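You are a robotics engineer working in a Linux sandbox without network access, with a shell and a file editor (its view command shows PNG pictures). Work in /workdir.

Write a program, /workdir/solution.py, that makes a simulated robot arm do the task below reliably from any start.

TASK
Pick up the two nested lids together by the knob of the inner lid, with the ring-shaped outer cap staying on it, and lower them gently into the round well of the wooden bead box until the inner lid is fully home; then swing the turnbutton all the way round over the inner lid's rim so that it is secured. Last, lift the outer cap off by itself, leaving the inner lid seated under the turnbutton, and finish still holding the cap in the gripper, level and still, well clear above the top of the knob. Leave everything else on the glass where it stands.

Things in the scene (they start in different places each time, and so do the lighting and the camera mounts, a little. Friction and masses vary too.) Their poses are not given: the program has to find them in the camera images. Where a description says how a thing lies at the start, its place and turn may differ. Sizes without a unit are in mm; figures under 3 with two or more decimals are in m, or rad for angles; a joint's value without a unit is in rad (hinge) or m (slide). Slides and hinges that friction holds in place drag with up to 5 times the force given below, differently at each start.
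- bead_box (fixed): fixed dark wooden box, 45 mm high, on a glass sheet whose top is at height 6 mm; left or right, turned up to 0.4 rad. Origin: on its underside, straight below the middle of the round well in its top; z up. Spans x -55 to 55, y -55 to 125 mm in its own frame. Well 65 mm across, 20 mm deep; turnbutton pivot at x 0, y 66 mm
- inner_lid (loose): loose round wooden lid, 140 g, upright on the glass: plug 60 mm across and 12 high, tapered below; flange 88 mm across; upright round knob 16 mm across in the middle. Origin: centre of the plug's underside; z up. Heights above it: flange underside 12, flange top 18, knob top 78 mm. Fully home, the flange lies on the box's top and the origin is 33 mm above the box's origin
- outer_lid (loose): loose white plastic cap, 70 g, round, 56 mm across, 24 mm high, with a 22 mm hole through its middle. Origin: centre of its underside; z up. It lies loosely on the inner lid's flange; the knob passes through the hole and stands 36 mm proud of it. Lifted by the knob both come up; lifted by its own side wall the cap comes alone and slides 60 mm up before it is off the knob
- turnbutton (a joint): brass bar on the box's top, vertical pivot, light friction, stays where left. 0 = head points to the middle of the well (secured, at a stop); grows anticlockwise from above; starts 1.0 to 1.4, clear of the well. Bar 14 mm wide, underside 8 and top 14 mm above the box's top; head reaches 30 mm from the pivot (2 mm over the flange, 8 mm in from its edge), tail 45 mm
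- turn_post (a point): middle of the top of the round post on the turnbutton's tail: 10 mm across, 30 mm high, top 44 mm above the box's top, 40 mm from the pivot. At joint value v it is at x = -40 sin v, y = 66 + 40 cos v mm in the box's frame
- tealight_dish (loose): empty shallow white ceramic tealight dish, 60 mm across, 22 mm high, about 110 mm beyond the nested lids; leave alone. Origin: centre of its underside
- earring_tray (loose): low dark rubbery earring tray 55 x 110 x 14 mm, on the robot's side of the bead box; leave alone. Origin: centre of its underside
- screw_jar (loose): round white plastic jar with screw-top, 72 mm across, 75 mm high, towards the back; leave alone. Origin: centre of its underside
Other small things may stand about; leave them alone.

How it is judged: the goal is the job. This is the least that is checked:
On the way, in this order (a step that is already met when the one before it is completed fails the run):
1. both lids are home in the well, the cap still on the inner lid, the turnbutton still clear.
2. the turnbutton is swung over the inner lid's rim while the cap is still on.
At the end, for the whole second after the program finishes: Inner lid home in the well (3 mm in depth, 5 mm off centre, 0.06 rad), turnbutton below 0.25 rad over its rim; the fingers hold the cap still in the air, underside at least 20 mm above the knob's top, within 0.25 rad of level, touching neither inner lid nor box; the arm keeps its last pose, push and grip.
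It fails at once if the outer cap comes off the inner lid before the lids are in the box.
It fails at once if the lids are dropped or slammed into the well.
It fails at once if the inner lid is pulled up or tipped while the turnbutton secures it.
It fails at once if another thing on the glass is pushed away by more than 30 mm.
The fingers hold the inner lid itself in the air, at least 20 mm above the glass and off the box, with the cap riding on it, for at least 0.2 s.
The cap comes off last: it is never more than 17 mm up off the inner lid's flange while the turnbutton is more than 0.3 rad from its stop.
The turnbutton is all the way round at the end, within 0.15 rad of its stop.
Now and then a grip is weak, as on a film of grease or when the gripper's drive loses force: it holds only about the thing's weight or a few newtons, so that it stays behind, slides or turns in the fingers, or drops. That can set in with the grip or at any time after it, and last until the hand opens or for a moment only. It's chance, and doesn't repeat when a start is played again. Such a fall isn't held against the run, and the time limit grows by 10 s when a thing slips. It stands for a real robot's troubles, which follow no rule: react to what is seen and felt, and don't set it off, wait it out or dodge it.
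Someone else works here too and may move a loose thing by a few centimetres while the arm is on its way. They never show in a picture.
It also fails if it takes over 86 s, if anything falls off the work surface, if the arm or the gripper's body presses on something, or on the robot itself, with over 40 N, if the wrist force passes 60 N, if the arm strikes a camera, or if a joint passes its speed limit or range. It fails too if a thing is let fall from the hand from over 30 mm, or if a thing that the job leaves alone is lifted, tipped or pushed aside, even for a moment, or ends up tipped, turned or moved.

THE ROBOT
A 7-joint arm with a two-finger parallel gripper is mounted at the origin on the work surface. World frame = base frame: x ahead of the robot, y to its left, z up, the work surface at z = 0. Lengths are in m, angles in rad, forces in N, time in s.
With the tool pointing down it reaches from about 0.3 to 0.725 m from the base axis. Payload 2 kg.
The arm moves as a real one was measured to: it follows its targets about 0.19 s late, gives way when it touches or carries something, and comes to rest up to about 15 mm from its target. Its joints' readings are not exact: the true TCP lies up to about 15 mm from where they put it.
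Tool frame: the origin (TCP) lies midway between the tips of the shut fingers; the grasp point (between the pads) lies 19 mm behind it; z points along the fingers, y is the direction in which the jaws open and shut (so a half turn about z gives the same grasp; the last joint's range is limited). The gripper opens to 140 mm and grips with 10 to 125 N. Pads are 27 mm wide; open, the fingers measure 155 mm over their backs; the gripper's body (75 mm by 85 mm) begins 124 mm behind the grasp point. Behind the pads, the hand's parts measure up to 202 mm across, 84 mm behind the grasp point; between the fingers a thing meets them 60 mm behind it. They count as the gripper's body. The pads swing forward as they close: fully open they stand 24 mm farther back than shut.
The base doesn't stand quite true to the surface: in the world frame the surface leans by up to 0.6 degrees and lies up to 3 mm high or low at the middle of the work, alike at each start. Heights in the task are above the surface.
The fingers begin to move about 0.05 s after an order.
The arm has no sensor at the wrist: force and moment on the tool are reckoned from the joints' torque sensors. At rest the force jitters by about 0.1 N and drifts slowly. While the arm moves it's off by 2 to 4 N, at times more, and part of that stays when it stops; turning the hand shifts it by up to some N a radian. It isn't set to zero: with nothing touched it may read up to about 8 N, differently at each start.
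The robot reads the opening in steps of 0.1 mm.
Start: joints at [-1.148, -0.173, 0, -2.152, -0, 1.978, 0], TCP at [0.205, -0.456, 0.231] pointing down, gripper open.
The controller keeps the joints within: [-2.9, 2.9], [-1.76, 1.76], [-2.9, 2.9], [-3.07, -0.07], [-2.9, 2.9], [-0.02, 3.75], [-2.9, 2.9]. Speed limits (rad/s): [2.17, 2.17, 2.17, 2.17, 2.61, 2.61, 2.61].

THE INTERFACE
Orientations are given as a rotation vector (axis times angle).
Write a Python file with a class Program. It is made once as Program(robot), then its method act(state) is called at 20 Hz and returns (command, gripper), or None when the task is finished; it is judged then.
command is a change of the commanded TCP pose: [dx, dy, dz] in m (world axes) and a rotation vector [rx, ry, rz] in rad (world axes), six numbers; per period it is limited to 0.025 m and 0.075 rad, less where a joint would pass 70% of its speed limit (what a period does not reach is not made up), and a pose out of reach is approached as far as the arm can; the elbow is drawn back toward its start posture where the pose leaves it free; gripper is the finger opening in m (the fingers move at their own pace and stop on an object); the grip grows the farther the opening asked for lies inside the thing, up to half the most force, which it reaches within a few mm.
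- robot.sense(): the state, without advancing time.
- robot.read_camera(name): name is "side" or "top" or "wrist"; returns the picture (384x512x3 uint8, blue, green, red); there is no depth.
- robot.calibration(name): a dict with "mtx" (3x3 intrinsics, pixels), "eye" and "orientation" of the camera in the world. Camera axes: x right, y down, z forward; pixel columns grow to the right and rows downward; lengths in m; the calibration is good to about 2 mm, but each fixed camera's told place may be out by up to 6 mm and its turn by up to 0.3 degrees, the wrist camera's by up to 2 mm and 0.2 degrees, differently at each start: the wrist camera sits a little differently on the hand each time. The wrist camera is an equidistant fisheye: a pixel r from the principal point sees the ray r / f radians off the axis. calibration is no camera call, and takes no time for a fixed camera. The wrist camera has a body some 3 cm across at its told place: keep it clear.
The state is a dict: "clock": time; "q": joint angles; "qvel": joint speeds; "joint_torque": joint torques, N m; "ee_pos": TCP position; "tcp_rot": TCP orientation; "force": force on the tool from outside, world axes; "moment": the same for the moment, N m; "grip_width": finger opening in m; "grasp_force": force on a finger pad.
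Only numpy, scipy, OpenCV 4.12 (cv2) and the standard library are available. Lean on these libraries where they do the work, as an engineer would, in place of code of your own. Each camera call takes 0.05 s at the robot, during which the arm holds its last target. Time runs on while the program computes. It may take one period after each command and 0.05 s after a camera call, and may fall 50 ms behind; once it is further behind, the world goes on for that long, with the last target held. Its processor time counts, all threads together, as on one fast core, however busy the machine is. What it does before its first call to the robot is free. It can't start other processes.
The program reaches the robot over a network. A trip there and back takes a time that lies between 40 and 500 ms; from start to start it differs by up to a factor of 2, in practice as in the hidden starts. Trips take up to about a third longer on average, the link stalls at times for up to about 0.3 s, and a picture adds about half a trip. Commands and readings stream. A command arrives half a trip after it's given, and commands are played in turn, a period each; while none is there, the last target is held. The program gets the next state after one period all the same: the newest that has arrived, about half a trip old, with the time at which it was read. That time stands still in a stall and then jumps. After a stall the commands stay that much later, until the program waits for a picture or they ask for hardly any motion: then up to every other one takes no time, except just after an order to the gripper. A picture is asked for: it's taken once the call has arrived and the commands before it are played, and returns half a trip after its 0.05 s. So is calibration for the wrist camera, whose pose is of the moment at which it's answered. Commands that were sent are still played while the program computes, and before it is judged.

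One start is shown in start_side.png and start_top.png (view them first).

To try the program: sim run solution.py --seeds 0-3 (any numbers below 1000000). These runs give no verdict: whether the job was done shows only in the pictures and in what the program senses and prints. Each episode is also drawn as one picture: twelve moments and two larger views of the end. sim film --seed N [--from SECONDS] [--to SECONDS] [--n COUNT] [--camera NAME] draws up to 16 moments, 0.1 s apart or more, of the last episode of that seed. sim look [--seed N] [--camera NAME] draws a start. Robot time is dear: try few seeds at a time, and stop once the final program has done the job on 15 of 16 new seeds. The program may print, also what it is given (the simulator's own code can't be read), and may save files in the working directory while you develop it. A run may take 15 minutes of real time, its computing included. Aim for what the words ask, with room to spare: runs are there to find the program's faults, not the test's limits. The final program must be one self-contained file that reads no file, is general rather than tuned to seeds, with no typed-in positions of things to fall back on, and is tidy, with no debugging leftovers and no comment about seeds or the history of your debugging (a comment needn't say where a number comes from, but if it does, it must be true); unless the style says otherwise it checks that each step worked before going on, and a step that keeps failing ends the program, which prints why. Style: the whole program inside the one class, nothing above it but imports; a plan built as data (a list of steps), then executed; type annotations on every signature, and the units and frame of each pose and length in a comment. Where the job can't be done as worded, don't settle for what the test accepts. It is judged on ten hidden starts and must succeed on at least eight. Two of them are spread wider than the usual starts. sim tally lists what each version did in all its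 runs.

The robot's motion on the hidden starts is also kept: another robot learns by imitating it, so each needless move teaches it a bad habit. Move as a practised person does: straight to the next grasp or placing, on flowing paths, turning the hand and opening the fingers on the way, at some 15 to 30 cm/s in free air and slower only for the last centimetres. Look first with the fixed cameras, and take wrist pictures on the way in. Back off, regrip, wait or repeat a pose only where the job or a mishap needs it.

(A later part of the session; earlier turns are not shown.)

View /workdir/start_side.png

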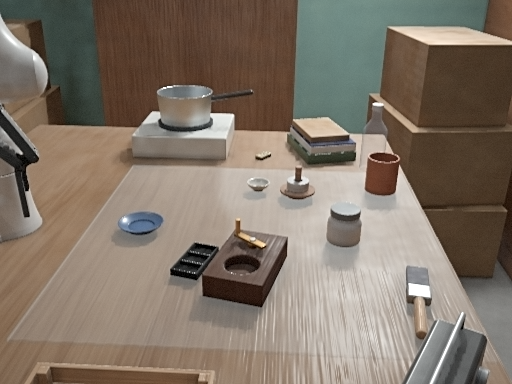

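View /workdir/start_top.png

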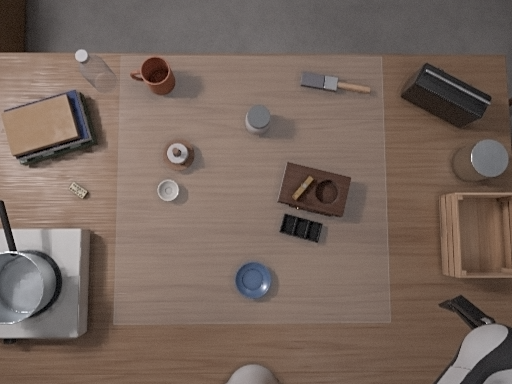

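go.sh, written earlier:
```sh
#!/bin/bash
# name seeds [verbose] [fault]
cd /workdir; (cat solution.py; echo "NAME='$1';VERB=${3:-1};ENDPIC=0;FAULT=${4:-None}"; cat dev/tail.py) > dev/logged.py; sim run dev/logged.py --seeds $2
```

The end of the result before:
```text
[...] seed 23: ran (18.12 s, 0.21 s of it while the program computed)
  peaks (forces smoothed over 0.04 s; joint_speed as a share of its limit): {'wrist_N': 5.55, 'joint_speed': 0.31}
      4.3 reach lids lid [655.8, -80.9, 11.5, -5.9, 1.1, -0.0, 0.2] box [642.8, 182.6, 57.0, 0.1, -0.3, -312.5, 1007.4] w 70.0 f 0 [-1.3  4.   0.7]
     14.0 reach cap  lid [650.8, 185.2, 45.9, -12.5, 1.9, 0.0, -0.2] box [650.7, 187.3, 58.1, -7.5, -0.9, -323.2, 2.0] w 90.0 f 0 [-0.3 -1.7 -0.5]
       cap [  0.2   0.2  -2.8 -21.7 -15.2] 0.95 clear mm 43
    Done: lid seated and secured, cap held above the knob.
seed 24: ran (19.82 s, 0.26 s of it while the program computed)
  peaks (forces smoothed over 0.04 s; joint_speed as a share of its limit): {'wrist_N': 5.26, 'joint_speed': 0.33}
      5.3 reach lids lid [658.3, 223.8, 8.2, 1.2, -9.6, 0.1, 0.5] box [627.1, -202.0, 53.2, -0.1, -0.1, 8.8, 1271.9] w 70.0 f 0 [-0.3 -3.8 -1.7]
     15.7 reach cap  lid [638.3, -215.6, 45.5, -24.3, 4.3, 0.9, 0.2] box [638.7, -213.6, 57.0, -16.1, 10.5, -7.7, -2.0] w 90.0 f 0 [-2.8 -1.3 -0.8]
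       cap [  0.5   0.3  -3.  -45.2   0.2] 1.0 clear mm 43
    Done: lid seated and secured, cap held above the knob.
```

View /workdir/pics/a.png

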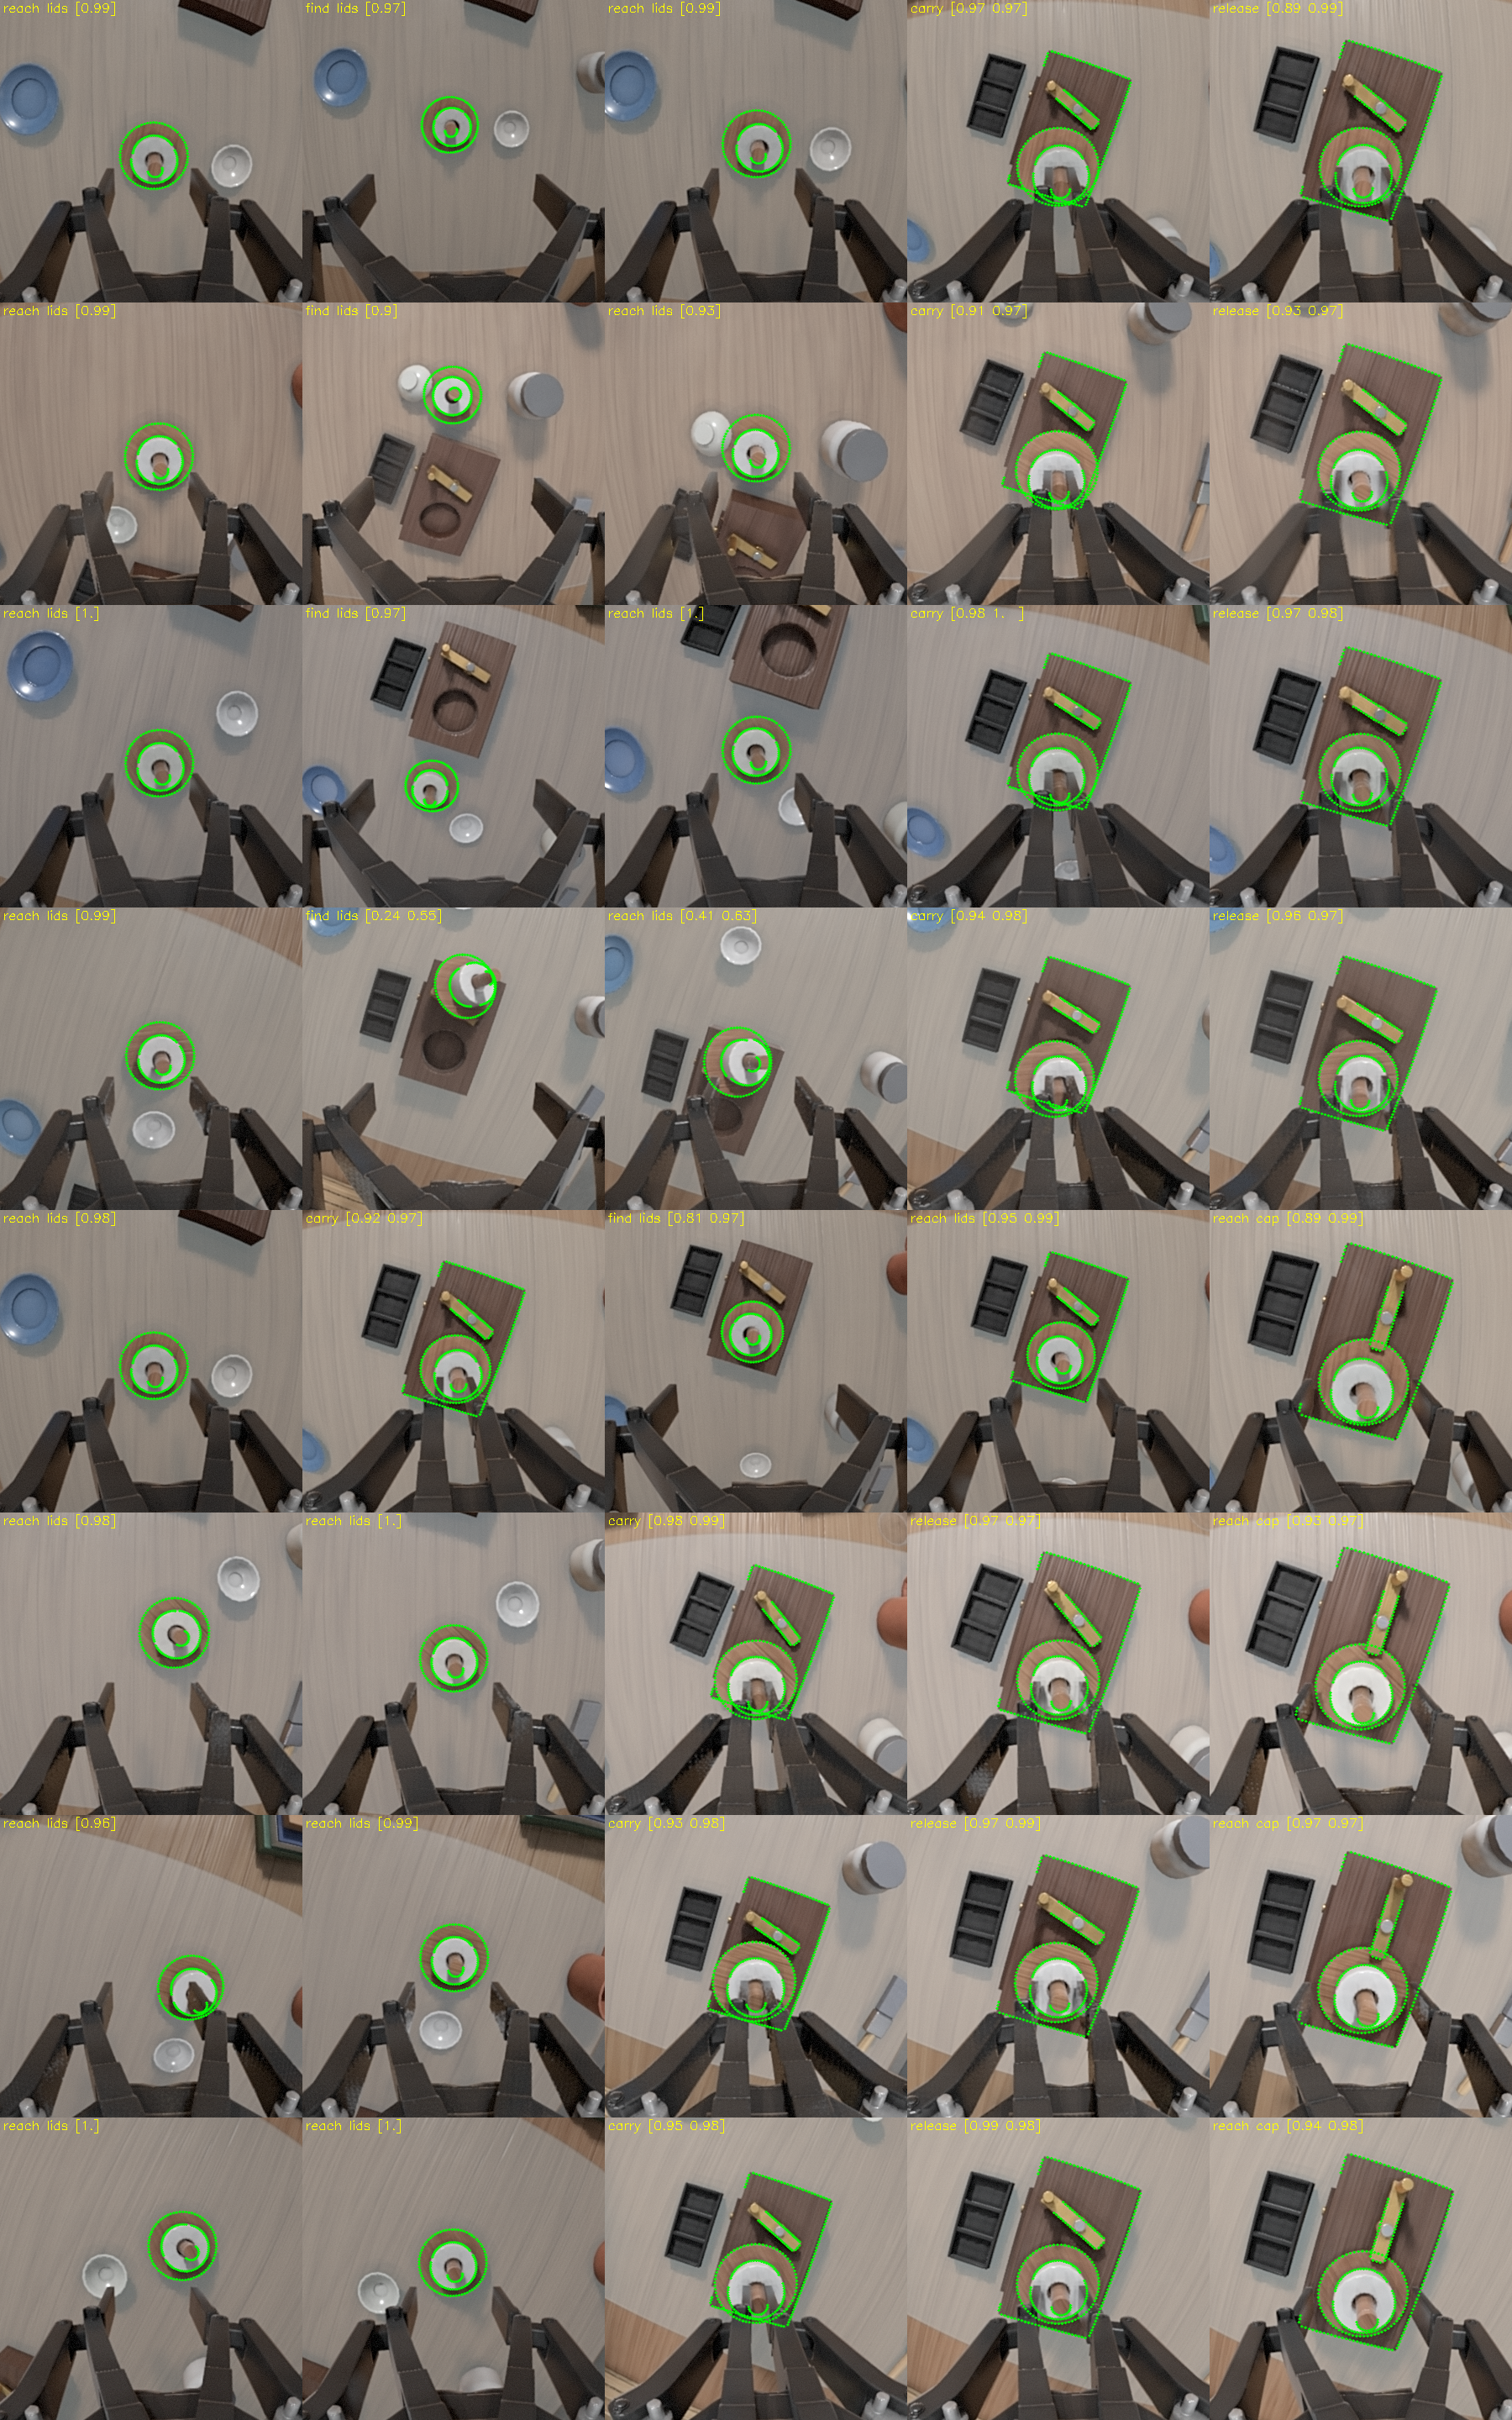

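```bash
cd /workdir/dev; cat > t5.py <<'E'
from off import *
p,r=mk();ims=[]
for f in sorted(glob.glob('../d/r[23]_*'))+sorted(glob.glob('../d/fa_*'))+sorted(glob.glob('../d/mv_*')):
    log,pics=pickle.load(open(f,'rb'))
    for pic in pics:
        if pic['tag']!='carry':continue
        v=pic['view'];lid=max([m for m in pic['M'] if m[3]],key=lambda m:m[2])[1];T=v['tool'].inv()
        g=pic['im'].mean(2)[345:375].mean(0)
        print(f[5:8],'knob',np.round(1e3*T.apply(p._place(lid,[0,0,.052])-v['tcp']),1),'tilt',np.round(lid[3:5],3),'w',pic['b']['grip_width'],pic['b']['grasp_force']//1)
        ims.append(cv2.resize(pic['im'][180:384,200:340],None,fx=1.8,fy=1.8))
        for x in (60,180): cv2.line(ims[-1],(x,0),(x,400),(0,255,0))
cv2.imwrite('../pics/a.png',grid(ims,8))
E
python3 t5.py
```

View /workdir/pics/a.png

```text
r2_ knob [ 0.2  0.6 -3. ] tilt [0.006 0.006] w 0.01265 61.0
r2_ knob [-0.3 -0.7 -3.9] tilt [ 0.02  -0.004] w 0.01288 60.0
r2_ knob [-0.3  1.5 -3.6] tilt [0.009 0.006] w 0.012765 61.0
r2_ knob [-2.4 -0.9 -3.3] tilt [ 0.008 -0.011] w 0.012535000000000001 60.0
r2_ knob [-2.5  0.2 -3.9] tilt [ 0.008 -0.005] w 0.01265 61.0
r2_ knob [-1.5 -0.9 -4.2] tilt [ 0.004 -0.005] w 0.01265 61.0
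r3_ knob [-0.7 -0.  -3.4] tilt [0.012 0.006] w 0.01265 60.0
r3_ knob [-2.1  0.3 -4.8] tilt [ 0.001 -0.008] w 0.01265 60.0
r3_ knob [-0.7 -0.4 -4.8] tilt [ 0.006 -0.007] w 0.01265 61.0
r3_ knob [-0.9  2.  -2.7] tilt [ 0.002 -0.003] w 0.01242 61.0
r3_ knob [-4.2  1.2 -3.3] tilt [ 0.003 -0.001] w 0.012765 61.0
r3_ knob [-1.3  0.1 -2.4] tilt [0.014 0.003] w 0.01265 60.0
r3_ knob [-3.7 -0.2 -3.2] tilt [ 0.016 -0.004] w 0.012535000000000001 60.0
r3_ knob [-2.3 -0.2 -3.8] tilt [0.009 0.003] w 0.01265 60.0
fa_ knob [-2.  -0.3 -2.2] tilt [0.012 0.005] w 0.012535000000000001 60.0
fa_ knob [-1.6  1.  -3.3] tilt [-0.001  0.005] w 0.012765 61.0
fa_ knob [-0.9  0.2  1. ] tilt [0.01  0.004] w 0.012305 61.0
fa_ knob [4.1 2.4 4.3] tilt [-0.028  0.027] w 0.012190000000000001 60.0
fa_ knob [ 2.7 -4.9 43.8] tilt [-0.008  0.011] w 0.02001 0.0
mv_ knob [-2.3 -0.1 -4.1] tilt [-0.    -0.004] w 0.01265 60.0
mv_ knob [-4.1  1.6 -5.5] tilt [-0.015 -0.005] w 0.012765 61.0
mv_ knob [-3.5 -0.3 -4. ] tilt [0.008 0.001] w 0.012765 60.0
```

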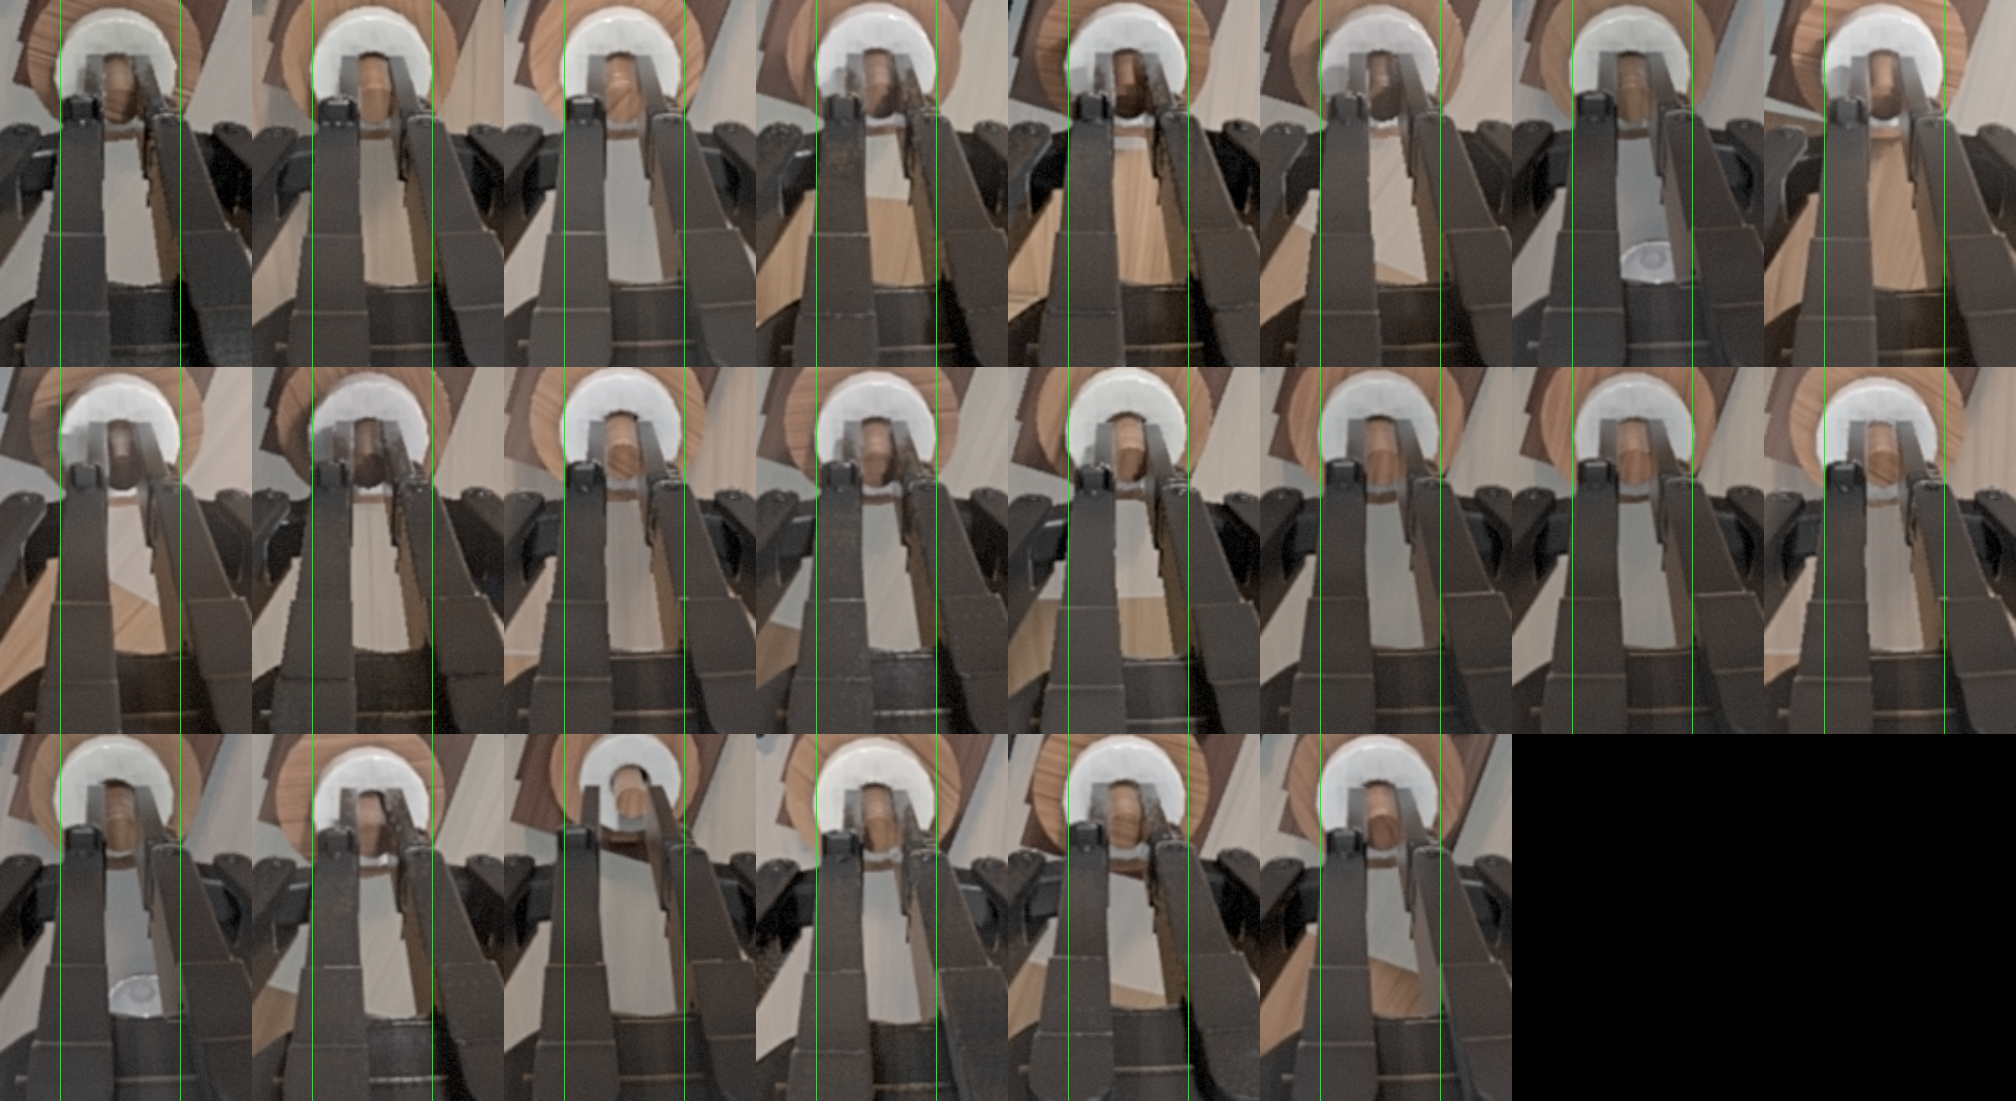

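```bash
cd /workdir; PYTHONPATH=dev python3 - <<'E'
from ed import *
e=Ed('solution.py');rep=e.rep;between=e.between
between("        # The jaws centre the knob, so","        return None","""        # A clean grip centres the knob, so its offset along the jaws is the camera mount's error.
        knob = to_tool.apply(self._place(lid, self.UP * self.KNOB_GRIP_Z) - view.tcp)   # m, tool frame
        if np.linalg.norm(knob) < 0.008 and np.hypot(*lid[3:5]) < 0.028:
            self.wrist_eye[1] -= np.clip(knob[1], -0.0025, 0.0025)
""")
rep("""        for heading in np.arange(6) * np.pi / 3:
            guess = np.r_[0.0, 0.0, 0.0, 0.3 * np.cos(heading), 0.3 * np.sin(heading), 0.0, 0.0]
""","""        for tilt, heading in product((0.28, 0.58), np.arange(7) * 2 * np.pi / 7):
            guess = np.r_[0.0, 0.0, 0.0, tilt * np.cos(heading), tilt * np.sin(heading), 0.0, 0.0]
""")
rep("from operator import","from itertools import product\nfrom operator import")
rep("if support > 0.8 or not view.fisheye","if support > 0.75 or not view.fisheye")
rep("PIVOT_Y, POST_ARM, POST_TOP = 0.066, 0.040, 0.044","PIVOT_Y, POST_ARM = 0.066, 0.040")
rep('("swing", self._swing, None, "swing")','("swing", self._swing, None, "reach cap")')
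rep("""        for self.opening in np.linspace(width + 0.008, width - self.SQUEEZE, 6):
""","""        for opening in np.linspace(width + 0.008, width - self.SQUEEZE, 6):
            self.opening = float(opening)
""")
rep("if self.load == self.LIDS_WEIGHT:","if self.held_width == 2 * self.KNOB_R:")
rep("""        rest = np.r_[self.position[:2], self.lid[2] + self.CAP_GRIP_Z + 0.012]      # m, world
""","""        height = min(self.position[2], self.lid[2] + self.CAP_GRIP_Z + 0.008)
        rest = np.r_[self.position[:2], height]                             # m, world
""")
rep("speed=0.07, force_limit=12.0","speed=0.08, force_limit=12.0")
rep("creep=(0.022, 0.025)","creep=(0.024, 0.025)")
rep("""            return f"the cap is held badly: slid {1000 * slid:.0f} mm, tilted {tilt:.2f} rad"
""","""            return (f"the cap is held badly: slid {1000 * slid:.0f} mm, tilted {tilt:.2f} rad, "
                    f"gripped with {self.state['grasp_force']:.0f} N")
""")
rep("support > 0.55","support > 0.5",2)
e.save()
E
cd dev; sed -i '/^for f in sorted/,$d' t1.py; python3 t1.py | cut -c60-; cd ..; f(){ dev/go.sh $1 $2 2 "$3" | grep -v -e drawn -e printed -e '^[0-9]* run'; };  f fb 20 "('carry',34,6)"; f fb 25-27 "('lift cap',30,6)"; cat solution.py
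```

```text
0.5506 0.1034 0.0047] [1. 1.] 0.258
 0.6757 -0.1287  0.0053] [1.   0.97] 0.236
 0.4988 -0.1057  0.0047] [1. 1.] 0.243
0.4924 0.017  0.0056] [0.98 0.98] 0.22
0.6152 0.0917 0.0051] [0.83 0.99] 0.207
 0.6366 -0.1673  0.0047] [1.   0.97] 0.208
 0.607  -0.1811  0.0049] [0.95 1.  ] 0.213
0.6305 0.1542 0.0051] [0.81 0.86] 0.22
0.5449 0.1879 0.0046] [0.83 0.97] 0.222
 0.5322 -0.2337  0.0048] [1. 1.] 0.232
 0.527  -0.2855  0.0046] [1. 1.] 0.253
0.6316 0.2136 0.0045] [0.97 0.88] 0.252
 0.5639 -0.196   0.0053] [1.   0.99] 0.248
0.5886 0.2485 0.0051] [0.81 0.89] 0.244
0.6421 0.3058 0.0052] [0.98 0.18 0.85] 0.258
0.4813 0.1907 0.0048] [0.85 0.93] 0.252
 0.5794 -0.1538  0.0048] [1.   0.93] 0.235
 0.478  -0.0894  0.0049] [1.   0.98] 0.245
0.5107 0.313  0.0046] [1.   0.93] 0.235
0.4718 0.1762 0.0049] [0.81 1.  ] 0.229
0.627  0.165  0.0054] [1.   0.89] 0.236
 0.4768 -0.0743  0.005 ] [1.   0.99] 0.24
0.6254 0.1505 0.0048] [0.82 0.93] 0.237
 0.6473 -0.0801  0.0047] [1. 1.] 0.248
seed 20: ran (23.85 s, 0.57 s of it while the program computed)
  peaks (forces smoothed over 0.04 s; joint_speed as a share of its limit): {'wrist_N': 7.1, 'joint_speed': 0.32}
      3.8 reach lids lid [481.5, 179.9, 8.4, 0.0, 0.0, 0.3, 0.1] box [564.1, -168.0, 54.7, -0.7, 0.1, 20.6, 1246.8] w 70.0 f 0 [-1.1  2.1 -1.6]
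    7.2 s, carry: it slipped out of the fingers
      8.8 find lids  lid [550.2, -80.2, 70.7, -375.1, 449.2, 4.1, 2.3] box [564.1, -168.0, 54.7, -0.7, 0.1, 20.6, 1246.8] w 140.0 f 0 [-0.1 -0.4  3. ]
     10.3 reach lids lid [551.2, -77.7, 71.1, -344.9, 405.0, 3.4, 0.8] box [564.1, -168.0, 54.7, -0.7, 0.1, 20.6, 1246.8] w 70.0 f 0 [-0.1  2.5 -0.3]
     20.0 reach cap  lid [563.1, -172.0, 45.8, -5.0, -6.1, 3.1, 0.8] box [563.0, -170.2, 58.1, 0.3, -0.4, 6.3, -0.1] w 90.0 f 0 [-2.3 -1.2 -1.3]
       cap [  0.4   0.3  -2.5 -24.8 -16.1] 0.98 clear mm 43
    Done: lid seated and secured, cap held above the knob.
seed 25: ran (20.72 s, 0.23 s of it while the program computed)
  peaks (forces smoothed over 0.04 s; joint_speed as a share of its limit): {'wrist_N': 6.74, 'joint_speed': 0.29}
      2.7 reach lids lid [448.4, -199.4, 8.6, 0.0, 0.0, 0.3, -0.0] box [580.2, 7.2, 53.6, -0.3, -0.0, -103.6, 1252.7] w 70.0 f 0 [ 0.8  2.3 -1.7]
     12.5 reach cap  lid [586.5, 11.2, 44.9, -7.6, -6.0, 1.0, 0.2] box [586.0, 12.8, 56.7, 0.2, 1.2, -116.9, -1.0] w 90.0 f 0 [-1.2 -1.8 -0.6]
       cap [ 0.1 -0.1  5.3 14.6 -1.6] 0.11 clear mm 52
    15.0 s, lift cap: the cap is not seen in the hand
    15.3 s, put cap back: it slipped out of the fingers
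     16.8 reach cap  lid [586.1, 11.1, 44.5, -17.2, -12.0, -0.9, 0.3] box [585.9, 12.5, 56.7, 0.3, 0.8, -116.7, -1.4] w 90.0 f 0 [-0.6  0.5 -2.7]
       cap [  0.4   0.2  -4.9 -23.  -12.7] 0.88 clear mm 41
    Done: lid seated and secured, cap held above the knob.
seed 26: ran (21.88 s, 0.2 s of it while the program computed)
  peaks (forces smoothed over 0.04 s; joint_speed as a share of its limit): {'wrist_N': 6.36, 'joint_speed': 0.25}
      3.2 reach lids lid [642.5, -207.2, 9.9, 0.0, 0.0, 0.3, 0.2] box [578.8, 185.0, 55.1, -0.0, -0.1, 165.8, 1054.9] w 70.0 f 0 [ 0.5  3.9 -2. ]
     13.3 reach cap  lid [579.5, 192.2, 44.4, -8.4, -3.0, 0.0, -0.4] box [578.8, 193.8, 56.4, -5.9, 2.6, 155.4, -1.0] w 90.0 f 0 [-0.7 -2.5 -0.5]
       cap [ -0.2  -0.3   2.5 -10.9   6.4] 0.16 clear mm 49
    15.9 s, lift cap: the cap is not seen in the hand
    16.2 s, put cap back: it slipped out of the fingers
     17.9 reach cap  lid [577.4, 194.1, 44.6, -10.5, -5.7, -1.3, 0.2] box [579.1, 193.8, 56.8, -6.5, 2.1, 155.2, -0.6] w 90.0 f 0 [-0.5  0.  -2.6]
       cap [  0.4   0.6  -5.9 -21.6 -19.2] 0.91 clear mm 40
    Done: lid seated and secured, cap held above the knob.
seed 27: ran (22.26 s, 0.23 s of it while the program computed)
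  peaks (forces smoothed over 0.04 s; joint_speed as a share of its limit): {'wrist_N': 6.5, 'joint_speed': 0.3}
      3.7 reach lids lid [626.9, 78.9, 8.1, 0.0, 0.0, -0.1, 0.3] box [599.7, -270.2, 53.6, -0.4, 0.1, -139.8, 1245.0] w 70.0 f 0 [-2.1  3.4 -1.6]
     13.8 reach cap  lid [594.9, -274.2, 44.8, -17.7, -6.9, 0.1, -0.2] box [595.3, -272.2, 57.3, -1.4, -1.3, -152.8, -1.0] w 90.0 f 0 [-2.8 -0.4 -0.9]
       cap [  0.3  -0.2   5.1  -3.4 -13.8] 0.2 clear mm 51
    16.3 s, lift cap: the cap is not seen in the hand
    16.5 s, put cap back: it slipped out of the fingers
     18.1 reach cap  lid [593.1, -271.9, 45.4, -20.2, -6.2, -0.5, 1.1] box [595.1, -272.1, 58.0, -0.0, -0.2, -152.5, 1.8] w 90.0 f 0 [-0.6  0.2 -2.9]
       cap [ -0.1   0.3  -5.  -24.   -7.5] 1.0 clear mm 40
    Done: lid seated and secured, cap held above the knob.
from collections import Counter, deque
from itertools import product
from operator import itemgetter
from types import SimpleNamespace
from typing import Any, Callable, Generator, Optional, Sequence

import cv2
import numpy as np
from scipy.interpolate import BSpline, CubicHermiteSpline
from scipy.ndimage import maximum_filter, uniform_filter1d
from scipy.spatial.transform import Rotation


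class Program:
    """Seats two nested lids in the bead box, secures the turnbutton and lifts the cap off.

    The top camera finds the things; edge models fitted to wrist pictures place them exactly.
    Lengths are in m, angles in rad, forces in N, times in s. "World" is the base frame as the
    joint readings give it; wrist pictures are placed by the same readings, so their error cancels.
      lid pose: [x, y, z of its origin (world), tilt about world x, y, cap offset x, y (lid frame)]
      box pose: [x, y, z of the well's mouth (world), tilt about world x, y, yaw, turnbutton angle]
    The box frame used here has its origin in the middle of the well's mouth.
    """

    # A motion yields one command a period and returns None, or the reason why it failed.
    Motion = Generator[np.ndarray, None, Optional[str]]

    PERIOD = 0.05                       # s
    MAX_FAILURES = 4                    # of any one step
    UP = np.array([0.0, 0.0, 1.0])      # world

    # The box: m, box frame, except GLASS_Z and BOX_TOP_Z (world heights).
    GLASS_Z, BOX_TOP_Z, BOX_HEIGHT = 0.006, 0.051, 0.045
    BOX_X, BOX_Y = 0.055, (-0.055, 0.125)
    DRAWER_Y = (-0.042, 0.102)          # a drawer front breaks the outline of the -x side here
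    PIVOT_Y, POST_ARM = 0.066, 0.040
    BAR_HALF, BAR_HEAD, BAR_TAIL, BAR_TOP = 0.007, 0.030, 0.045, 0.014

    # The lids: m, radii and heights in the inner lid's frame.
    FLANGE_R, FLANGE_Z = 0.044, (0.012, 0.018)
    CAP_R, HOLE_R, CAP_Z = 0.028, 0.011, (0.018, 0.042)
    CAP_FLATS = 0.0003                  # its wall has flats, so it looks this much thinner
    KNOB_R, KNOB_TOP = 0.008, 0.078

    # Where the TCP goes: m.
    KNOB_GRIP_Z = 0.052                 # lid frame
    CAP_GRIP_Z = 0.0225                 # lid frame
    POST_GRIP_Z = 0.026                 # box frame
    LOOK_CLEARANCE = 0.032              # above the knob's top, for the picture on the way in
    WELL_CLEARANCE = 0.035              # plug above the box's top, for the picture of the box
    CARRY_CLEARANCE = 0.070             # plug above the box's top in mid-carry, over the post
    CAP_CLEARANCE = 0.044               # cap's underside above the knob's top at the end
    HAND_SKEW = 0.3                     # rad, jaws against the box's x axis at the well
    SQUEEZE = 0.008                     # m, how far inside a thing the opening is asked for
    FIRM_GRIP = 20.0                    # N, less than this is a weak grip
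    CRUISE = 0.28                       # m/s
    ACCELERATION = 0.6                  # m/s^2
    TURN_RATE = 0.9                     # rad/s

    # The arm: modified DH rows (a in m, d in m, twist in quarter turns), last joint to TCP in m.
    LINKS = ((0, 0.333, 0), (0, 0, -1), (0, 0.316, 1), (0.0825, 0, 1),
             (-0.0825, 0.384, -1), (0, 0, 1), (0.088, 0, 1))
    TOOL_LENGTH = 0.3509
    # Its servo, fitted to recorded motion: springs and dampers at the joints and at a point
    # SERVO_POINT m behind the TCP (SI units), joint friction and bias in N m, sag in N.
    JOINT_SPRING = np.array([38.0, 29.5, 51.0, 24.5, 34.0, 24.5, 9.3])
    JOINT_DAMPER = np.array([5.7, 6.9, 6.5, 5.9, 3.8, 2.6, 1.3])
    HAND_SPRING = np.repeat([383.0, 13.1], 3)
    HAND_DAMPER = np.repeat([39.0, 1.9], 3)
    SERVO_POINT = 0.237
    FRICTION = np.array([0.67, 1.05, 0.61, 0.82, 0.81, 0.59, 0.35])
    BIAS = np.array([-0.22, 0.21, -0.16, -0.02, -0.04, 0.07, 0.07])
    SAG = 1.7
    FRICTION_SHARE = np.array([0.6, 1.0, 0.6, 1.0, 0.95, 1.0, 0.95])    # made up for in advance
    SERVO_LAG = 0.12                    # s, the lag that all directions are evened out to
    ELBOW_RETURN = 0.039                # share of joint 3's angle drawn back each period
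    LIDS_WEIGHT, CAP_WEIGHT = 2.1, 0.7  # N

    def __init__(self, robot: Any) -> None:
        self.robot = robot
        self.state = robot.sense()
        # Poses of the TCP (m, world): where it should be, and the target the controller holds.
        self.position = np.array(self.state["ee_pos"])
        self.rotation = Rotation.from_rotvec(self.state["tcp_rot"])
        self.target = (self.position.copy(), self.rotation)
        self.joints = np.array(self.state["q"])         # rad, the posture that goes with it
        self.friction_side = np.zeros(7)                # -1..1, the way each joint last moved
        self.drift = np.zeros(6)                        # m and rad, world: integrated error
        self.trim = np.zeros(6)                         # m and rad, world: the whole correction
        self.recent = deque(maxlen=20)                  # (clock, position, rotation) asked for
        self.forces = deque([self.state["force"]], 9)   # N, world: the latest readings
        self.load = 0.0                                 # N, weight in the hand
        self.opening = 0.14                             # m
        self.held_width = 0.0                           # m, of the thing in the hand, or 0
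        self.lid = np.zeros(7)                          # lid pose
        self.box = np.zeros(7)                          # box pose
        self.lid_in_hand = (np.zeros(3), -self.UP)      # origin (m) and axis, tool frame
        self.lids_lost = False
        self.lean: Optional[np.ndarray] = None          # rad, rotation vector, see _level
        self.half_trip = np.inf                         # s, the link's delay one way

        wrist = robot.calibration("wrist")
        to_tool = self.rotation.inv()
        self.wrist_mtx = np.array(wrist["mtx"])
        self.wrist_eye = to_tool.apply(wrist["eye"] - self.position)    # m, tool frame
        self.wrist_rotation = to_tool * Rotation.from_rotvec(wrist["orientation"])

        self.plan = [
            # name, action, when it is needed (None: always), where to go on if it fails
            ("survey", self._survey, None, "survey"),
            ("find lids", self._find_lost_lids, self._lids_are_lost, "find lids"),
            ("reach lids", self._reach_lids, self._hand_is_empty, "find lids"),
            ("grip knob", self._grip_knob, self._lids_lie_loose, "find lids"),
            ("carry", self._carry, self._holding, "find lids"),
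            ("seat", self._seat, self._holding, "find lids"),
            ("release", self._release, self._holding, "find lids"),
            ("swing", self._swing, None, "reach cap"),
            ("put cap back", self._put_cap_back, self._holding, "reach cap"),
            ("reach cap", self._reach_cap, None, "reach cap"),
            ("check turnbutton", self._check_turnbutton, None, "swing"),
            ("grip cap", self._grip_cap, None, "reach cap"),
            ("lift cap", self._lift_cap, None, "put cap back"),
        ]
        self.commands = self._execute()

    def act(self, state: dict) -> Optional[tuple[np.ndarray, float]]:
        self.state = state
        self.forces.append(state["force"])
        command = next(self.commands, None)
        return None if command is None else (command, self.opening)

    def _execute(self) -> Motion:
        names = [step[0] for step in self.plan]
        failures: Counter = Counter()
        index = 0
        while index < len(self.plan):
            name, action, needed, fallback = self.plan[index]
            trouble = (yield from action()) if needed is None or needed() else None
            if trouble is None:
                index += 1
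                continue
            failures[name] += 1
            print(f"{self.state['clock']:.1f} s, {name}: {trouble}")
            if failures[name] >= self.MAX_FAILURES:
                print(f"Giving up: '{name}' keeps failing ({trouble}).")
                return trouble
            yield from self._settle()
            self._stop_pushing()
            index = names.index(fallback)
        print("Done: lid seated and secured, cap held above the knob.")
        return None

    # ------------------------------------------------------------------ conditions

    def _holding(self) -> bool:
        return self.held_width > 0

    def _hand_is_empty(self) -> bool:
        return not self._holding()

    def _lids_are_lost(self) -> bool:
        return self.lids_lost

    def _lids_lie_loose(self) -> bool:
        return not self._holding() and self._not_home() is not None

    def _not_home(self) -> Optional[str]:
        off = self.lid[:3] + self.UP * self.FLANGE_Z[0] - self.box[:3]      # m, world
        tilt = np.hypot(*self.lid[3:5])
        if np.hypot(*off[:2]) > 0.0055 or abs(off[2]) > 0.006 or tilt > 0.07:
            return f"the lid is not home: off by {np.round(1000 * off)} mm and {tilt:.2f} rad"
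        return None

    # ------------------------------------------------------------------ steps

    def _survey(self) -> Motion:
        """Find the box and the lids from above, before moving."""
        yield from ()
        view = self._look("top")
        middle = np.array([0.52, 0.0])      # m, world: middle of the arm's work area
        reach = (0.30, 0.48)                # m, half its extent along world x and y
        box = self._find_box(view, np.r_[middle, self.BOX_TOP_Z], reach, np.arange(-0.7, 0.71, 0.1))
        lid = self._find_lid(view, middle, reach, [self.GLASS_Z])
        if box is None or lid is None:
            return "the top camera shows no " + ("box" if box is None else "lids")
        self.box, self.lid = box, lid
        return None

    def _find_lost_lids(self) -> Motion:
        """After a mishap, rise until the wrist camera takes in the place round the lids."""
        self._let_go(0.14)
        hand = self._hand(self.lid)
        for offset in ([0.04, 0.0, 0.0], [0.11, 0.0, -0.02]):       # m, tool frame
            vantage = np.r_[self.lid[:2], self.box[2] + 0.135] + hand.apply(offset)     # m, world
            trouble = yield from self._move([np.r_[self.position[:2], vantage[2]], vantage], hand)
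            if trouble:
                return trouble
            yield from self._hold(2)
            lid = self._find_lid(self._look("wrist"), self.lid[:2], (0.2, 0.2),
< truncated lines 263-735 >
....003), int(r / 0.003) + 1) for m, r in zip(middle, reach))
        points = np.stack(np.broadcast_arrays(x[:, None], y, height), axis=-1)
        pixels = self._project(view, points)
        colour, seen = self._sample(view.colour, pixels), self._sample(view.clear, pixels)
        bright = colour[..., 0] + 5
        return points, np.stack([np.log(bright) * seen, colour[..., 1] / bright * seen, seen], axis=-1)

    def _mean_over(self, layers: np.ndarray, shape: np.ndarray) -> np.ndarray:
        """Mean of the seen cells under a mask, at each cell; NaN where too little is seen."""
        sums = cv2.filter2D(layers, -1, np.float32(shape / shape.sum()))
        return sums[..., :-1] / np.where(sums[..., -1:] > 0.2, sums[..., -1:], np.nan)

    def _find_lid(self, view: SimpleNamespace, middle: np.ndarray, reach: Sequence[float],
                  heights: Sequence[float]) -> Optional[np.ndarray]:
        """Look for a white ring on a wooden disc, standing at one of these world heights."""
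        cells = 0.003 * np.arange(-15, 16)
        radius = np.hypot(cells[:, None], cells)
        found = []
        for height in heights:
            points, upper = self._plan_view(view, middle, reach, height + self.CAP_Z[1])
            _, lower = self._plan_view(view, middle, reach, height + self.FLANGE_Z[1])
            cap = self._mean_over(upper, (radius > 0.014) & (radius < 0.026))
            hole = self._mean_over(upper, radius < 0.009)
            flange = self._mean_over(lower, (radius > 0.032) & (radius < 0.043))
            whiter = np.float32([0.5, -1.5])
            score = np.nan_to_num(np.fmin((cap - flange) @ whiter, (cap - hole) @ whiter * 1.5))
            score *= np.isfinite(cap[..., 0] + flange[..., 0])
            peaks = np.argwhere((score == maximum_filter(score, 11)) & (score > 0.5 * score.max()))
            for cell in peaks[np.argsort(-score[tuple(peaks.T)])[:3]]:
                origin = np.r_[points[tuple(cell)][:2], height]
                over_box = height > self.GLASS_Z + self.BOX_HEIGHT / 2
                found.append(self._match_lid(view, origin, over_box))
                if found[-1][1] > 0.85:
                    return found[-1][0]
        pose, support = max(found, key=itemgetter(1), default=(None, 0.0))
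        return pose if support > 0.5 else None

    def _find_box(self, view: SimpleNamespace, middle: np.ndarray, reach: Sequence[float],
                  yaws: Sequence[float]) -> Optional[np.ndarray]:
        """Look for the box's dark brown outline, its well within `reach` m of `middle` (world)."""
        points, layers = self._plan_view(view, middle[:2], np.add(reach, 0.1 * view.fisheye), middle[2])
        seen = layers[..., 2]
        glass = np.median(layers[seen > 0.99][:, 0])
        darker = np.minimum(glass * seen - layers[..., 0], 0.4)     # black counts no more than brown
        layers = np.dstack([darker + 3 * layers[..., 1], seen])
        near = (np.abs(points[..., :2] - middle[:2]) <= reach).all(axis=-1)
        cells = 0.003 * np.arange(-50, 51)
        scores = []
        for yaw in yaws:
            x = cells[:, None] * np.cos(yaw) + cells * np.sin(yaw)
            y = cells * np.cos(yaw) - cells[:, None] * np.sin(yaw)
            outside = np.maximum(abs(x) - self.BOX_X, abs(y - np.mean(self.BOX_Y)) - np.ptp(self.BOX_Y) / 2)
            scores.append(self._mean_over(layers, (outside < 0) & (outside > -0.009))[..., 0]
                          - self._mean_over(layers, (outside > 0) & (outside < 0.009))[..., 0])
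        scores = np.nan_to_num(scores) * near
        for _ in range(4):
            turn, row, column = np.unravel_index(scores.argmax(), scores.shape)
            box = self._fit_box(view, np.r_[points[row, column], 0.0, 0.0, yaws[turn], 0.0])
            if box is not None:
                return box
            scores[:, np.linalg.norm(points - points[row, column], axis=-1) < 0.01] = 0.0
        return None

    def _fit_lid(self, view: SimpleNamespace, origins: Sequence[np.ndarray], over_box: bool
                 ) -> Optional[np.ndarray]:
        """The lid pose that fits best, starting from these places (m, world) of its origin."""
        found = []
        for origin in origins:
            found.append(self._match_lid(view, origin, over_box))
            if found[-1][1] > 0.85:
                break
        pose, support = max(found, key=itemgetter(1))
        return pose if support > 0.5 else None

    def _match_lid(self, view: SimpleNamespace, origin: np.ndarray, over_box: bool
                   ) -> tuple[np.ndarray, float]:
        """Fit upright lids near `origin` (m, world), or tilted ones if those fit much better."""
        pose, support = self._match_outlines(view, np.r_[origin, np.zeros(4)], 0.03, over_box)
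        if support > 0.75 or not view.fisheye:
            return pose, support
        found = [(pose, support + 0.1)]
        cap = origin + self.UP * self.CAP_Z[1]      # m, world: stays put, as it is what was found
        for tilt, heading in product((0.28, 0.58), np.arange(7) * 2 * np.pi / 7):
            guess = np.r_[0.0, 0.0, 0.0, tilt * np.cos(heading), tilt * np.sin(heading), 0.0, 0.0]
            guess[:3] = cap - self._place(guess, self.UP * self.CAP_Z[1])
            found.append(self._match_outlines(view, guess, 0.2, over_box))
        best = max(found, key=itemgetter(1))
        return (pose, support) if best is found[0] else best

    def _match_outlines(self, view: SimpleNamespace, guess: np.ndarray, tilt_spread: float,
                        over_box: bool) -> tuple[np.ndarray, float]:
        """Fit the outlines of cap, flange and knob; returns the lid pose and its support."""
        eye = (view.eye - guess[:3]) @ self._turn(guess)       # m, lid frame
        cap_foot, cap_top = self._outline(eye, self.CAP_R - self.CAP_FLATS, self.CAP_Z, 64)
        _, knob = self._outline(eye, self.KNOB_R, (0.0, self.KNOB_TOP), 24)
        flange = np.concatenate(self._outline(eye, self.FLANGE_R, self.FLANGE_Z, 72))
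        if over_box:        # against the dark box only the flange's lit top stands out
            flange[..., 2] = self.FLANGE_Z[1]
        # Edges, how brightness and redness differ inside them, and whether they go with the cap.
        edges, contrast, loose = self._join([
            (cap_top, (1.0, -0.5), 1), (cap_foot, (0.3, -1.3), 1), (knob, (-0.7, 1.0), 0),
            (flange, (0.4, 1.5) if over_box else (0.0, 2.5), 0)])

        def model(pose: np.ndarray) -> np.ndarray:
            return self._place(pose, edges + loose[:, None, None] * np.r_[pose[5:7], 0.0])

        depth, tilt, play = (0.02, tilt_spread, 0.002) if view.fisheye else (0.002, 0.002, 0.0003)
        spread = np.array([0.02, 0.02, depth, tilt, tilt, play, play])
        return self._match(view, model, contrast, guess, spread)

    def _fit_held_cap(self, view: SimpleNamespace, origin: np.ndarray) -> Optional[np.ndarray]:
        """The held cap as [x, y, z, tilts] of a lid under it, expected at `origin` (m, world).

        Its far side has pale glass behind it, so this uses the near rims of wall and hole.
        """
        eye = view.eye - origin                                 # m, lid frame
        foot, _ = self._outline(eye, self.CAP_R - self.CAP_FLATS, self.CAP_Z, 80)
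        hole = self._circle(self.HOLE_R, self.CAP_Z[1], 40)
        hole = hole[hole[:, 0, :2] @ eye[:2] > 0.5 * self.HOLE_R * np.linalg.norm(eye[:2])]
        edges, contrast, _ = self._join([(foot, (0.3, -1.3), 0), (hole, (-0.5, 1.0), 0)])
        middle = self.UP * np.mean(self.CAP_Z)      # m, lid frame: it turns about its middle

        def model(pose: np.ndarray) -> np.ndarray:
            return self._place(pose, edges - middle) + middle

        pose, support = self._match(view, model, contrast, np.r_[origin, 0.0, 0.0],
                                    np.array([0.0006, 0.0006, 0.006, 0.04, 0.04]))
        return pose if support > 0.45 else None

    def _fit_box(self, view: SimpleNamespace, guess: np.ndarray) -> Optional[np.ndarray]:
        """Fit the box's outline, then find the turnbutton's bar on it and fit both."""
        eye = (view.eye - guess[:3]) @ self._turn(guess, guess[5])      # m, box frame
        sides = self._rectangle(self.BOX_X, self.BOX_Y, 0.0, 0.004)
        outward = np.cross(sides[:, 1] - sides[:, 0], self.UP)
        sides[np.sum((eye - sides[:, 0]) * outward, axis=1) > 0, :, 2] = -self.BOX_HEIGHT
        x, y = sides[:, 0, 0], sides[:, 0, 1]
        sides = sides[(x > 0) | (y < self.DRAWER_Y[0]) | (y > self.DRAWER_Y[1])]
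        bar = self._rectangle(self.BAR_HALF, (-self.BAR_HEAD, self.BAR_TAIL), self.BAR_TOP, 0.003)
        bar = bar[bar[:, 0, 1] < 0.03]
        edges, contrast, swings = self._join([(sides, (-1.0, 1.0), 0), (bar, (0.7, 0.5), 1)])

        def on_bar(points: np.ndarray, angle: float) -> np.ndarray:
            return points @ Rotation.from_euler("z", angle).as_matrix().T + [0.0, self.PIVOT_Y, 0.0]

        def model(pose: np.ndarray) -> np.ndarray:
            local = np.where(swings[:, None, None], on_bar(edges, pose[6]), edges)
            return self._place(pose, local, pose[5])

        depth, tilt = (0.012, 0.012) if view.fisheye else (0.002, 0.002)
        spread = np.array([0.02, 0.02, depth, tilt, tilt, 0.05, 0.2])
        pose, _ = self._match(view, model, contrast * (1 - swings[:, None]), guess, spread)
        spine = np.linspace([0.0, -0.025, self.BAR_TOP], [0.0, 0.04, self.BAR_TOP], 20)
        angles = np.arange(-0.1, 1.7, 0.04)
        spines = self._place(pose, np.array([on_bar(spine, angle) for angle in angles]), pose[5])
        brass = self._sample(view.colour, self._project(view, spines)).sum(axis=(1, 2))
        pose[6] = angles[uniform_filter1d(brass, 5).argmax()]
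        pose, support = self._match(view, model, contrast, np.r_[guess[:3], 0, 0, guess[5], pose[6]],
                                    spread, start=pose)
        return pose if support > 0.65 else None

    def _match(self, view: SimpleNamespace, model: Callable[[np.ndarray], np.ndarray],
               contrast: np.ndarray, guess: np.ndarray, spread: np.ndarray,
               start: Optional[np.ndarray] = None) -> tuple[np.ndarray, float]:
        """Pull a model's edges onto the picture's, keeping near `guess` as `spread` allows.

        `model` gives short edge pieces (m, world), running anticlockwise seen from above.
        Returns the pose and its support: the share of the visible pieces that lie on an edge.
        """
        pose = guess if start is None else start
        for reach in (7.0, 4.0, 2.5, 2.0) if view.fisheye and start is None else (3.0, 2.0, 1.5):
            ends = self._project(view, model(pose))
            pixels, tangent = ends[:, 0], ends[:, 1] - ends[:, 0]
            tangent /= np.linalg.norm(tangent, axis=1, keepdims=True)
            normal = np.c_[-tangent[:, 1], tangent[:, 0]]
            offsets = np.arange(-reach - 1.25, reach + 1.3, 0.5)       # pixels, outward
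            lines = pixels[:, None] + offsets[:, None] * normal[:, None]
            profile = sum(self._sample(view.colour, lines + k * tangent[:, None]) for k in (-1, 0, 1)) / 3
            visible = (self._sample(view.clear, lines[:, 2:-2]).min(axis=1) > 0.5) & contrast.any(axis=1)
            signal = np.einsum("nkc,nc->nk", profile, contrast) / (profile[..., :1].mean(axis=1) + 20)
            fall, offsets = signal[:, :-3] - signal[:, 3:], offsets[:-3] + 0.75
            rows = np.arange(len(fall))
            peak = (fall * np.exp(-0.4 * (offsets / reach) ** 2))[:, 1:-1].argmax(axis=1) + 1
            left, top, right = (fall[rows, peak + k] for k in (-1, 0, 1))
            gap = offsets[peak] + np.clip(0.25 * (right - left) / np.maximum(2 * top - left - right, 1e-6), -0.5, 0.5)
            trust = np.clip((top - 0.04) / 0.12, 0.0, 1.0) * visible

            moved = [self._project(view, model(pose + 0.001 * nudge)[:, 0]) for nudge in np.diag(spread)]
            slope = np.einsum("pnc,nc->np", np.array(moved) - pixels, normal) / 0.001
            miss = gap
            for scale in (0.7, 0.4, 0.25, 0.25):
                weight = trust / (1 + (miss / (scale * reach)) ** 2) / 0.7 ** 2
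                step = np.linalg.solve(slope.T * weight @ slope + np.eye(len(pose)),
                                       slope.T * weight @ gap + (guess - pose) / spread)
                miss = gap - slope @ step
            pose = pose + step * spread
        return pose, np.sum((trust > 0.2) & (np.abs(miss) < 0.9)) / max(visible.sum(), 25)

    # ------------------------------------------------------------------ geometry

    def _turn(self, pose: np.ndarray, yaw: float = 0.0) -> np.ndarray:
        """Rotation matrix from a thing's frame to the world."""
        return cv2.Rodrigues(np.r_[pose[3:5], 0.0])[0] @ cv2.Rodrigues(self.UP * yaw)[0]

    def _place(self, pose: np.ndarray, points: Any, yaw: float = 0.0) -> np.ndarray:
        """Points (m) from a thing's frame to the world."""
        return np.asarray(points) @ self._turn(pose, yaw).T + pose[:3]

    def _circle(self, radius: float, height: float, count: int) -> np.ndarray:
        """Edge pieces (count x 2 x 3, m) round a level circle."""
        angles = np.linspace(0, 2 * np.pi, count, endpoint=False)[:, None] + [0.0, 0.01]
        return np.stack(np.broadcast_arrays(radius * np.cos(angles), radius * np.sin(angles), height), -1)

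    def _outline(self, eye: np.ndarray, radius: float, heights: Sequence[float],
                 count: int) -> tuple[np.ndarray, np.ndarray]:
        """An upright cylinder's outline from `eye` (m, its own frame): near foot and far top."""
        foot, top = (self._circle(radius, height, count) for height in heights)
        near = top[:, 0, :2] @ eye[:2] > radius ** 2
        return foot[near], top[~near]

    def _rectangle(self, half_x: float, span_y: Sequence[float], height: float,
                   spacing: float) -> np.ndarray:
        """Edge pieces (n x 2 x 3, m) round a level rectangle, leaving out its corners."""
        corners = np.array([[half_x, span_y[0], height], [half_x, span_y[1], height],
                            [-half_x, span_y[1], height], [-half_x, span_y[0], height]])
        pieces = []
        for first, second in zip(corners, np.roll(corners, -1, axis=0)):
            points = np.linspace(first, second, int(np.linalg.norm(second - first) / spacing) + 1)[1:-1]
            pieces.append(np.stack([points, points + 0.01 * (second - first)], axis=1))
        return np.concatenate(pieces)

    def _join(self, parts: Sequence[tuple]) -> tuple[np.ndarray, np.ndarray, np.ndarray]:
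        """Concatenate (edge pieces, contrast, flag) parts, giving each piece its part's values."""
        edges, contrasts, flags = zip(*parts)
        counts = [len(part) for part in edges]
        return np.concatenate(edges), np.repeat(contrasts, counts, axis=0), np.repeat(flags, counts)
```

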